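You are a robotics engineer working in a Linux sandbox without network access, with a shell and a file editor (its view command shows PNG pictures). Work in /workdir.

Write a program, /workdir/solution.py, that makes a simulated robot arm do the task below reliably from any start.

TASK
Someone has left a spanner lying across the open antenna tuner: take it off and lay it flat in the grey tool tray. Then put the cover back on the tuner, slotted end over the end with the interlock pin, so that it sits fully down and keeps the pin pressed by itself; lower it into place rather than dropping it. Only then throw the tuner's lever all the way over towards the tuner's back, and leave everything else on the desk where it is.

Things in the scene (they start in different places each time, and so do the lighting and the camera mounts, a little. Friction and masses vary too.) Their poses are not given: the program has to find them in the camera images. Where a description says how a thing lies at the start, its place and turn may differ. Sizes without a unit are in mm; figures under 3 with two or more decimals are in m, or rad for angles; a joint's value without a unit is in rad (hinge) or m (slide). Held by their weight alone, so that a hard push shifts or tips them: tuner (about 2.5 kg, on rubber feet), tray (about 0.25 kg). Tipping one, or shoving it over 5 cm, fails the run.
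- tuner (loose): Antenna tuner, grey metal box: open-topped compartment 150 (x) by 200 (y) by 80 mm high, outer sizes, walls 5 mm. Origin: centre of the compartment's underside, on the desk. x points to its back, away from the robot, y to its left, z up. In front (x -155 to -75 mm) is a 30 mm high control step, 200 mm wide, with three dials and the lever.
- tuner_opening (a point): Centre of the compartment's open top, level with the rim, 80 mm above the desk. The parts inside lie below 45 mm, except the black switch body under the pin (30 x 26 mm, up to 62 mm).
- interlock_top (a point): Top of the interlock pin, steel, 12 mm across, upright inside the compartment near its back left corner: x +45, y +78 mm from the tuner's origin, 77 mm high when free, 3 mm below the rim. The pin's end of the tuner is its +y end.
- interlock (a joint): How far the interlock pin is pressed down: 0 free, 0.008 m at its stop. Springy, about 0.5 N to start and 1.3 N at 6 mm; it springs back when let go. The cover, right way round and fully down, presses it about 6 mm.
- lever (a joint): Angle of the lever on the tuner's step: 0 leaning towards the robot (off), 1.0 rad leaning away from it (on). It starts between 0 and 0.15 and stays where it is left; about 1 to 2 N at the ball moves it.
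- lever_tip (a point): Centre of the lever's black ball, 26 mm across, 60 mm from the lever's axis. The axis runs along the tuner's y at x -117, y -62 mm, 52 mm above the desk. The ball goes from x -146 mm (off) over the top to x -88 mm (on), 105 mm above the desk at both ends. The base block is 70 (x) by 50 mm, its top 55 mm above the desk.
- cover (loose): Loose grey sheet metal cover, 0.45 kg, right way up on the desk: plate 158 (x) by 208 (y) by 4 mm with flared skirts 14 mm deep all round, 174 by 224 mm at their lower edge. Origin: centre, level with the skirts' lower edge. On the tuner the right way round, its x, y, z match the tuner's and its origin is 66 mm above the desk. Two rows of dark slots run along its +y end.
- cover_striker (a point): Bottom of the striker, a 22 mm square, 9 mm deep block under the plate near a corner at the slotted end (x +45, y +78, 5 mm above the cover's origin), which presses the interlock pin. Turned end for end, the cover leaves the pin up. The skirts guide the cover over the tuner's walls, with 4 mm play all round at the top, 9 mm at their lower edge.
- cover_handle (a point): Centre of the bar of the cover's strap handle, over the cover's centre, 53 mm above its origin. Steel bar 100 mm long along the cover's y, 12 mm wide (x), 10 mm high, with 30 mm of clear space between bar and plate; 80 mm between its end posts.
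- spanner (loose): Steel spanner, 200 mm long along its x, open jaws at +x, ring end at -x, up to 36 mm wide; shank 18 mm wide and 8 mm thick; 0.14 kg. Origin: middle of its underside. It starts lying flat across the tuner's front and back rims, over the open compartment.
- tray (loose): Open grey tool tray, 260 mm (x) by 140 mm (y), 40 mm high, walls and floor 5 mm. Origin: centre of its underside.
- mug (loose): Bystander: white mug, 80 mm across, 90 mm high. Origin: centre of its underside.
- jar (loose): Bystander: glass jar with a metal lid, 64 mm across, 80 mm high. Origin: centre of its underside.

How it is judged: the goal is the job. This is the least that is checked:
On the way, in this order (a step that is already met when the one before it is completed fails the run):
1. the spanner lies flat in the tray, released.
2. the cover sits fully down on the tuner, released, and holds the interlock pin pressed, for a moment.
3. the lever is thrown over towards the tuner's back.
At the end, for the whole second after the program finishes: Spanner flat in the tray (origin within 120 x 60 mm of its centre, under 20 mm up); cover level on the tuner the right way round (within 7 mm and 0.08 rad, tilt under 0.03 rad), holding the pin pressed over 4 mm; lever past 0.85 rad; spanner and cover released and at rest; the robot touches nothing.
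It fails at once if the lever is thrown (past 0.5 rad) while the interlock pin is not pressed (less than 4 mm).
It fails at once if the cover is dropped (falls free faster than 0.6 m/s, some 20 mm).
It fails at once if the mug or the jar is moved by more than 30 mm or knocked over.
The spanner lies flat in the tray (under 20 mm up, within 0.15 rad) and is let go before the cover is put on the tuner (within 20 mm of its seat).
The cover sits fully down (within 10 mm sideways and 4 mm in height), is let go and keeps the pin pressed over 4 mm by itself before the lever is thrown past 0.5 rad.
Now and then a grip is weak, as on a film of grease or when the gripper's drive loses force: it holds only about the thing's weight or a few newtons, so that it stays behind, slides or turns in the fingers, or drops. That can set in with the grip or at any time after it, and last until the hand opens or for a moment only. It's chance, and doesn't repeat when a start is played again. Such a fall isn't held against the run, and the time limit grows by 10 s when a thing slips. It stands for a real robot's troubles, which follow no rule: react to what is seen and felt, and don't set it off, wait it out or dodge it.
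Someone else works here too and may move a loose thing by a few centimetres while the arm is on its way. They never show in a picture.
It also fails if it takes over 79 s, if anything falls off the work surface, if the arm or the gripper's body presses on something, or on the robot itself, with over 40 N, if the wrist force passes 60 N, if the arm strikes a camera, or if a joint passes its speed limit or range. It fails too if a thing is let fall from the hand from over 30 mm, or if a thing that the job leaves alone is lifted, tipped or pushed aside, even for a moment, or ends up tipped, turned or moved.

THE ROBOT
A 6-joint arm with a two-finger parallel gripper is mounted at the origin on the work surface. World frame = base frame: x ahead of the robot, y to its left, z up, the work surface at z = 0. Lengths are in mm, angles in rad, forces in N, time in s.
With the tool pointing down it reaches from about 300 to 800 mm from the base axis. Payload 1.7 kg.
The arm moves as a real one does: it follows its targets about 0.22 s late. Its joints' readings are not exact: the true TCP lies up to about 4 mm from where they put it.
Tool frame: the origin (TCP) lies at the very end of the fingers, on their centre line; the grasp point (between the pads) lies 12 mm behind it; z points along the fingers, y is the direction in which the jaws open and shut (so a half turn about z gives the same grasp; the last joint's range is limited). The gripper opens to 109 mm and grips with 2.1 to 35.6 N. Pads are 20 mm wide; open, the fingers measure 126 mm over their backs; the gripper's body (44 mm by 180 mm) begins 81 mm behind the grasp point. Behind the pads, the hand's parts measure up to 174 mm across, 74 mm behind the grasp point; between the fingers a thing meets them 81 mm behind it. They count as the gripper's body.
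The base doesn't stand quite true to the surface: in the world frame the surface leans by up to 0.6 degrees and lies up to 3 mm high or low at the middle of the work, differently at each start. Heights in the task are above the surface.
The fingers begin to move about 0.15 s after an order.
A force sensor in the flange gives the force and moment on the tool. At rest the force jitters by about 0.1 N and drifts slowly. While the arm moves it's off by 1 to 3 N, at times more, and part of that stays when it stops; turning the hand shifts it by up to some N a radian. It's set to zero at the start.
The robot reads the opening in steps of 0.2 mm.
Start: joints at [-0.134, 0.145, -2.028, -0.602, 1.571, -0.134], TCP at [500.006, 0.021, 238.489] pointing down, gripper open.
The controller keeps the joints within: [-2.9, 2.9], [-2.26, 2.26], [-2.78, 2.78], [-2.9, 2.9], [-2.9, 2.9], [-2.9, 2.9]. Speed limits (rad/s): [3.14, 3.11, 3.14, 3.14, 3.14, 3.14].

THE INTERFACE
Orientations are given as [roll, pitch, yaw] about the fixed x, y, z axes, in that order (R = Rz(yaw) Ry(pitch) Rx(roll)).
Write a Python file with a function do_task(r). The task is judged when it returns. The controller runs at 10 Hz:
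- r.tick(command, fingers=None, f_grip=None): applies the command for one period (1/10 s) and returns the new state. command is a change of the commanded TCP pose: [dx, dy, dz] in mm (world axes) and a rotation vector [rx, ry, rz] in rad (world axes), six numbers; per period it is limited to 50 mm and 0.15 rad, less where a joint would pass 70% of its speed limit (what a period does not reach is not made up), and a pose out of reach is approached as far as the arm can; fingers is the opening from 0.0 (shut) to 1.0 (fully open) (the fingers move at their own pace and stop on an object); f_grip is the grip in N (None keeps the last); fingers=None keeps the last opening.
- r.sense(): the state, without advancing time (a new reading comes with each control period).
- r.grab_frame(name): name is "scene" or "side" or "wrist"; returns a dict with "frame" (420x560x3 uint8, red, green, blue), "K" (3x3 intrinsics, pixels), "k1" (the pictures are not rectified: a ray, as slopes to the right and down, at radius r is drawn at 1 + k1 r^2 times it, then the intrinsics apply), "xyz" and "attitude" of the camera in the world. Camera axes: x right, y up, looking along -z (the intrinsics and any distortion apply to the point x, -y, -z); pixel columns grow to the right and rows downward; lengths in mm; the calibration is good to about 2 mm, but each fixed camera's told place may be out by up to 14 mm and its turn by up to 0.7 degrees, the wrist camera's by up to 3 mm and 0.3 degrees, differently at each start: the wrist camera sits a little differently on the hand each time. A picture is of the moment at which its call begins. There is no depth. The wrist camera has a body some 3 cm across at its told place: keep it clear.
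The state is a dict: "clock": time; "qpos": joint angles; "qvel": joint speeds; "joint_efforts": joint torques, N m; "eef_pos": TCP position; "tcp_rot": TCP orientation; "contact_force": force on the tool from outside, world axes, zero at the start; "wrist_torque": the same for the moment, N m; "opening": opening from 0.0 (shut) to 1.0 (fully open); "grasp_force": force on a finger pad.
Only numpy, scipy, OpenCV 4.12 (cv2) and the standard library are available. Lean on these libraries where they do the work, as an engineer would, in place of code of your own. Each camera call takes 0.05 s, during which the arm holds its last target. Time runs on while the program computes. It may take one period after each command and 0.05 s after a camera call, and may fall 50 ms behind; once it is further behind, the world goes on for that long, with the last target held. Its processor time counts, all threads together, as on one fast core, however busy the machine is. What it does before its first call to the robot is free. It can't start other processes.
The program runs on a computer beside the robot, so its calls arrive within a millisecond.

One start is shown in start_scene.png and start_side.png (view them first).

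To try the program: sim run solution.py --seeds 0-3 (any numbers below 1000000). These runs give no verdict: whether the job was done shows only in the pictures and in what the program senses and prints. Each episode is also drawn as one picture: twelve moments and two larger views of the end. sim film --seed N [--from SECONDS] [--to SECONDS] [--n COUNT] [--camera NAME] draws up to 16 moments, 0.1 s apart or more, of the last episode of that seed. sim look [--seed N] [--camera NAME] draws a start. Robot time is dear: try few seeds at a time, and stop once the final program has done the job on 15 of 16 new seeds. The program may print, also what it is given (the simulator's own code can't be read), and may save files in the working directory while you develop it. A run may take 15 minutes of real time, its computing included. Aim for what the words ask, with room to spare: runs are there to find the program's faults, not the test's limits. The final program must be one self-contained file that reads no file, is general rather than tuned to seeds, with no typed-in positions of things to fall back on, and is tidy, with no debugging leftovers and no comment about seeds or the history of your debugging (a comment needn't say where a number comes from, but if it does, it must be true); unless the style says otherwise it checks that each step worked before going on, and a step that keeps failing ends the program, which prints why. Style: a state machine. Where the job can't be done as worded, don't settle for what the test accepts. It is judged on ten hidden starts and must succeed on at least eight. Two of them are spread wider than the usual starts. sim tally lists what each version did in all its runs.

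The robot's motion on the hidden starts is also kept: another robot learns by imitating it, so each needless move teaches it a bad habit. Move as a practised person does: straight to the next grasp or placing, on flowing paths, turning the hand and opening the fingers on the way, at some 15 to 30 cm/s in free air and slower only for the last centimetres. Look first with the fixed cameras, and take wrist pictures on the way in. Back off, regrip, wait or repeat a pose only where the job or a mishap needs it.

View /workdir/start_scene.png

View /workdir/start_side.png

```bash
cd /workdir; ls -la; sim --help; sim run --help; sim look --help; sim film --help; nproc; python3 -c "import cv2,scipy,numpy;print(cv2.__version__,scipy.__version__,numpy.__version__)"; python3 -c "import matplotlib"
```

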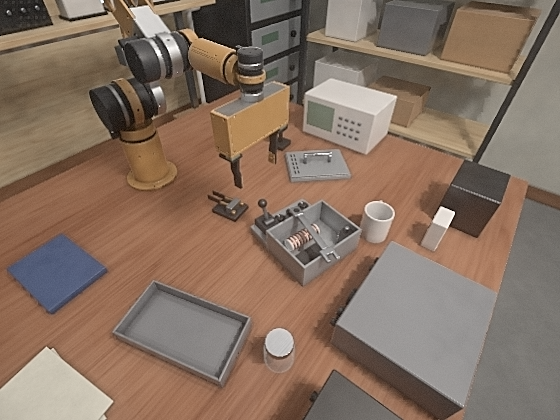

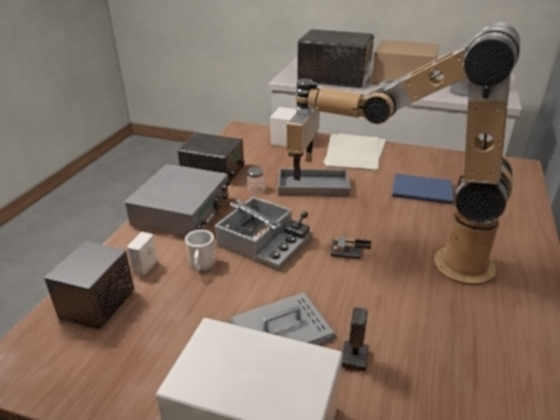

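```text
total 664
drwxr-xr-x  3 agent agent   4096 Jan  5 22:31 .
drwxr-xr-x 23 root  root    4096 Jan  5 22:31 ..
drwxr-xr-x  2 agent agent   4096 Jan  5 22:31 pics
-rw-r--r--  1 agent agent 372082 Jan  1  1970 start_scene.png
-rw-r--r--  1 agent agent 294543 Jan  1  1970 start_side.png
usage: sim [-h] {run,look,film,tally} ...

positional arguments:
  {run,look,film,tally}

options:
  -h, --help            show this help message and exit
usage: sim run [-h] [--seeds SEEDS] [--film] program

positional arguments:
  program

options:
  -h, --help     show this help message and exit
  --seeds SEEDS
  --film
usage: sim look [-h] [--seed SEED] [--camera CAMERA]

options:
  -h, --help       show this help message and exit
  --seed SEED
  --camera CAMERA
usage: sim film [-h] [--seed SEED] [--from START] [--to STOP] [--n N]
                [--camera CAMERA]

options:
  -h, --help       show this help message and exit
  --seed SEED
  --from START
  --to STOP
  --n N
  --camera CAMERA
4
4.12.0 1.16.1 2.3.5
Traceback (most recent call last):
  File "<string>", line 1, in <module>
    import matplotlib
ModuleNotFoundError: No module named 'matplotlib'
```

```bash
cd /workdir; mkdir -p data; cat > cap.py <<'E'
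import pickle, time, os, numpy as np
def do_task(r):
    d={n:r.grab_frame(n) for n in ("scene","side","wrist")}
    d['state']=r.sense()
    np.set_printoptions(precision=3,suppress=True)
    for n in ("scene","side","wrist"):
        print(n,{k:np.array(v) for k,v in d[n].items() if k!='frame'})
    print(d['state'])
    tag="%d"%(abs(d['scene']['xyz'][0]*1000))
    print(tag, os.getcwd())
    pickle.dump(d,open('data/s_%s.pkl'%tag,'wb'))
E
time sim run cap.py --seeds 0-3; ls data pics; time sim look --seed 5; sim look --seed 5 --camera wrist
```

```text
seed 0: ran (1.45 s)
  peaks (forces smoothed over 0.04 s; joint_speed as a share of its limit): {'wrist_N': 0.06, 'joint_speed': 0.0}
  printed:
    scene {'K': array([[305.584,   0.   , 277.203],
           [  0.   , 305.584, 211.778],
           [  0.   ,   0.   ,   1.   ]]), 'k1': array(-0.013), 'xyz': array([ 884.531, -415.317,  706.417]), 'attitude': array([ 0.76 , -0.004,  0.647])}
    side {'K': array([[490.892,   0.   , 283.536],
           [  0.   , 490.892, 211.813],
           [  0.   ,   0.   ,   1.   ]]), 'k1': array(0.042), 'xyz': array([ 175.402, 1212.005,  927.794]), 'attitude': array([ 0.965, -0.019, -2.82 ])}
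    wrist {'K': array([[331.486,   0.   , 274.929],
           [  0.   , 331.486, 208.373],
           [  0.   ,   0.   ,   1.   ]]), 'k1': array(-0.024), 'xyz': array([578.401, -13.486, 399.77 ]), 'attitude': array([-0.286, -0.   , -1.571])}
    {'clock': 0.15, 'qpos': array([-0.134,  0.146, -2.029, -0.602,  1.571, -0.134]), 'qvel': array([-0.001, -0.   , -0.001,  0.   , -0.   , -0.   ]), 'joint_efforts': array([ -0.103, -25.141,  12.972,  -3.169,   0.003,   0.007]), 'eef_pos': array([499.541,   0.092, 237.657]), 'tcp_rot': array([-3.141,  0.002,  0.   ]), 'contact_force': array([-0.035,  0.107, -0.085]), 'wrist_torque': array([-0.001,  0.006, -0.007]), 'grasp_force': 0.0, 'opening': 1.0003401360544217}
    884530 /workdir
seed 1: ran (1.45 s)
  peaks (forces smoothed over 0.04 s; joint_speed as a share of its limit): {'wrist_N': 0.02, 'joint_speed': 0.0}
  printed:
    scene {'K': array([[305.584,   0.   , 277.203],
           [  0.   , 305.584, 211.778],
           [  0.   ,   0.   ,   1.   ]]), 'k1': array(-0.013), 'xyz': array([ 896.109, -430.095,  657.562]), 'attitude': array([ 0.807, -0.003,  0.63 ])}
    side {'K': array([[490.892,   0.   , 283.536],
           [  0.   , 490.892, 211.813],
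           [  0.   ,   0.   ,   1.   ]]), 'k1': array(0.042), 'xyz': array([ 182.777, 1231.161,  936.178]), 'attitude': array([ 0.968,  0.007, -2.85 ])}
    wrist {'K': array([[331.486,   0.   , 274.929],
           [  0.   , 331.486, 208.373],
           [  0.   ,   0.   ,   1.   ]]), 'k1': array(-0.024), 'xyz': array([578.4  , -13.487, 399.772]), 'attitude': array([-0.286, -0.   , -1.571])}
    {'clock': 0.15, 'qpos': array([-0.134,  0.146, -2.029, -0.602,  1.571, -0.134]), 'qvel': array([-0.   ,  0.   ,  0.   , -0.001, -0.001, -0.   ]), 'joint_efforts': array([ -0.014, -24.902,  13.039,  -3.172,   0.007,  -0.007]), 'eef_pos': array([499.547,   0.074, 237.68 ]), 'tcp_rot': array([-3.141,  0.002, -0.   ]), 'contact_force': array([ 0.127, -0.041,  0.006]), 'wrist_torque': array([-0.002, -0.006,  0.009]), 'grasp_force': 0.0, 'opening': 1.0003401360544217}
    896109 /workdir
seed 2: ran (1.45 s)
  peaks (forces smoothed over 0.04 s; joint_speed as a share of its limit): {'wrist_N': 0.01, 'joint_speed': 0.0}
  printed:
    scene {'K': array([[305.584,   0.   , 277.203],
           [  0.   , 305.584, 211.778],
           [  0.   ,   0.   ,   1.   ]]), 'k1': array(-0.013), 'xyz': array([ 899.945, -403.511,  681.118]), 'attitude': array([0.757, 0.007, 0.661])}
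    side {'K': array([[490.892,   0.   , 283.536],
           [  0.   , 490.892, 211.813],
           [  0.   ,   0.   ,   1.   ]]), 'k1': array(0.042), 'xyz': array([ 171.833, 1232.844,  964.108]), 'attitude': array([ 0.959,  0.006, -2.819])}
    wrist {'K': array([[331.486,   0.   , 274.929],
           [  0.   , 331.486, 208.373],
           [  0.   ,   0.   ,   1.   ]]), 'k1': array(-0.024), 'xyz': array([578.401, -13.487, 399.771]), 'attitude': array([-0.286, -0.   , -1.571])}
    {'clock': 0.15, 'qpos': array([-0.134,  0.146, -2.029, -0.602,  1.571, -0.134]), 'qvel': array([ 0.001,  0.   , -0.001,  0.001,  0.001,  0.001]), 'joint_efforts': array([ -0.132, -17.236,  12.95 ,  -3.168,  -0.   ,  -0.   ]), 'eef_pos': array([499.56 ,   0.098, 237.685]), 'tcp_rot': array([-3.141,  0.002,  0.   ]), 'contact_force': array([-0.091,  0.003,  0.051]), 'wrist_torque': array([-0.002, -0.011,  0.006]), 'grasp_force': 0.0, 'opening': 1.0003401360544217}
    899944 /workdir
seed 3: ran (1.45 s)
  peaks (forces smoothed over 0.04 s; joint_speed as a share of its limit): {'wrist_N': 0.02, 'joint_speed': 0.0}
  printed:
    scene {'K': array([[305.584,   0.   , 277.203],
           [  0.   , 305.584, 211.778],
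           [  0.   ,   0.   ,   1.   ]]), 'k1': array(-0.013), 'xyz': array([ 896.17 , -414.383,  685.933]), 'attitude': array([ 0.749, -0.005,  0.661])}
    side {'K': array([[490.892,   0.   , 283.536],
           [  0.   , 490.892, 211.813],
           [  0.   ,   0.   ,   1.   ]]), 'k1': array(0.042), 'xyz': array([ 145.462, 1246.022,  920.248]), 'attitude': array([ 1.006,  0.001, -2.832])}
    wrist {'K': array([[331.486,   0.   , 274.929],
           [  0.   , 331.486, 208.373],
           [  0.   ,   0.   ,   1.   ]]), 'k1': array(-0.024), 'xyz': array([578.404, -13.488, 399.767]), 'attitude': array([-0.286, -0.   , -1.571])}
    {'clock': 0.15, 'qpos': array([-0.134,  0.146, -2.029, -0.602,  1.571, -0.134]), 'qvel': array([-0.   , -0.   , -0.001, -0.   ,  0.   ,  0.   ]), 'joint_efforts': array([ -0.008, -17.42 ,  12.907,  -3.161,  -0.004,   0.001]), 'eef_pos': array([499.556,   0.097, 237.647]), 'tcp_rot': array([-3.141,  0.002,  0.   ]), 'contact_force': array([ 0.045, -0.077, -0.156]), 'wrist_torque': array([-0.001, -0.001, -0.009]), 'grasp_force': 0.0, 'opening': 1.0003401360544217}
    896169 /workdir
4 run
data:
s_884530.pkl
s_896109.pkl
s_896169.pkl
s_899944.pkl

pics:
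picture: /workdir/pics/look_1.png
picture: /workdir/pics/look_2.png

real	0m2.890s
user	0m0.017s
sys	0m0.009s

real	0m1.229s
user	0m0.020s
sys	0m0.004s
```

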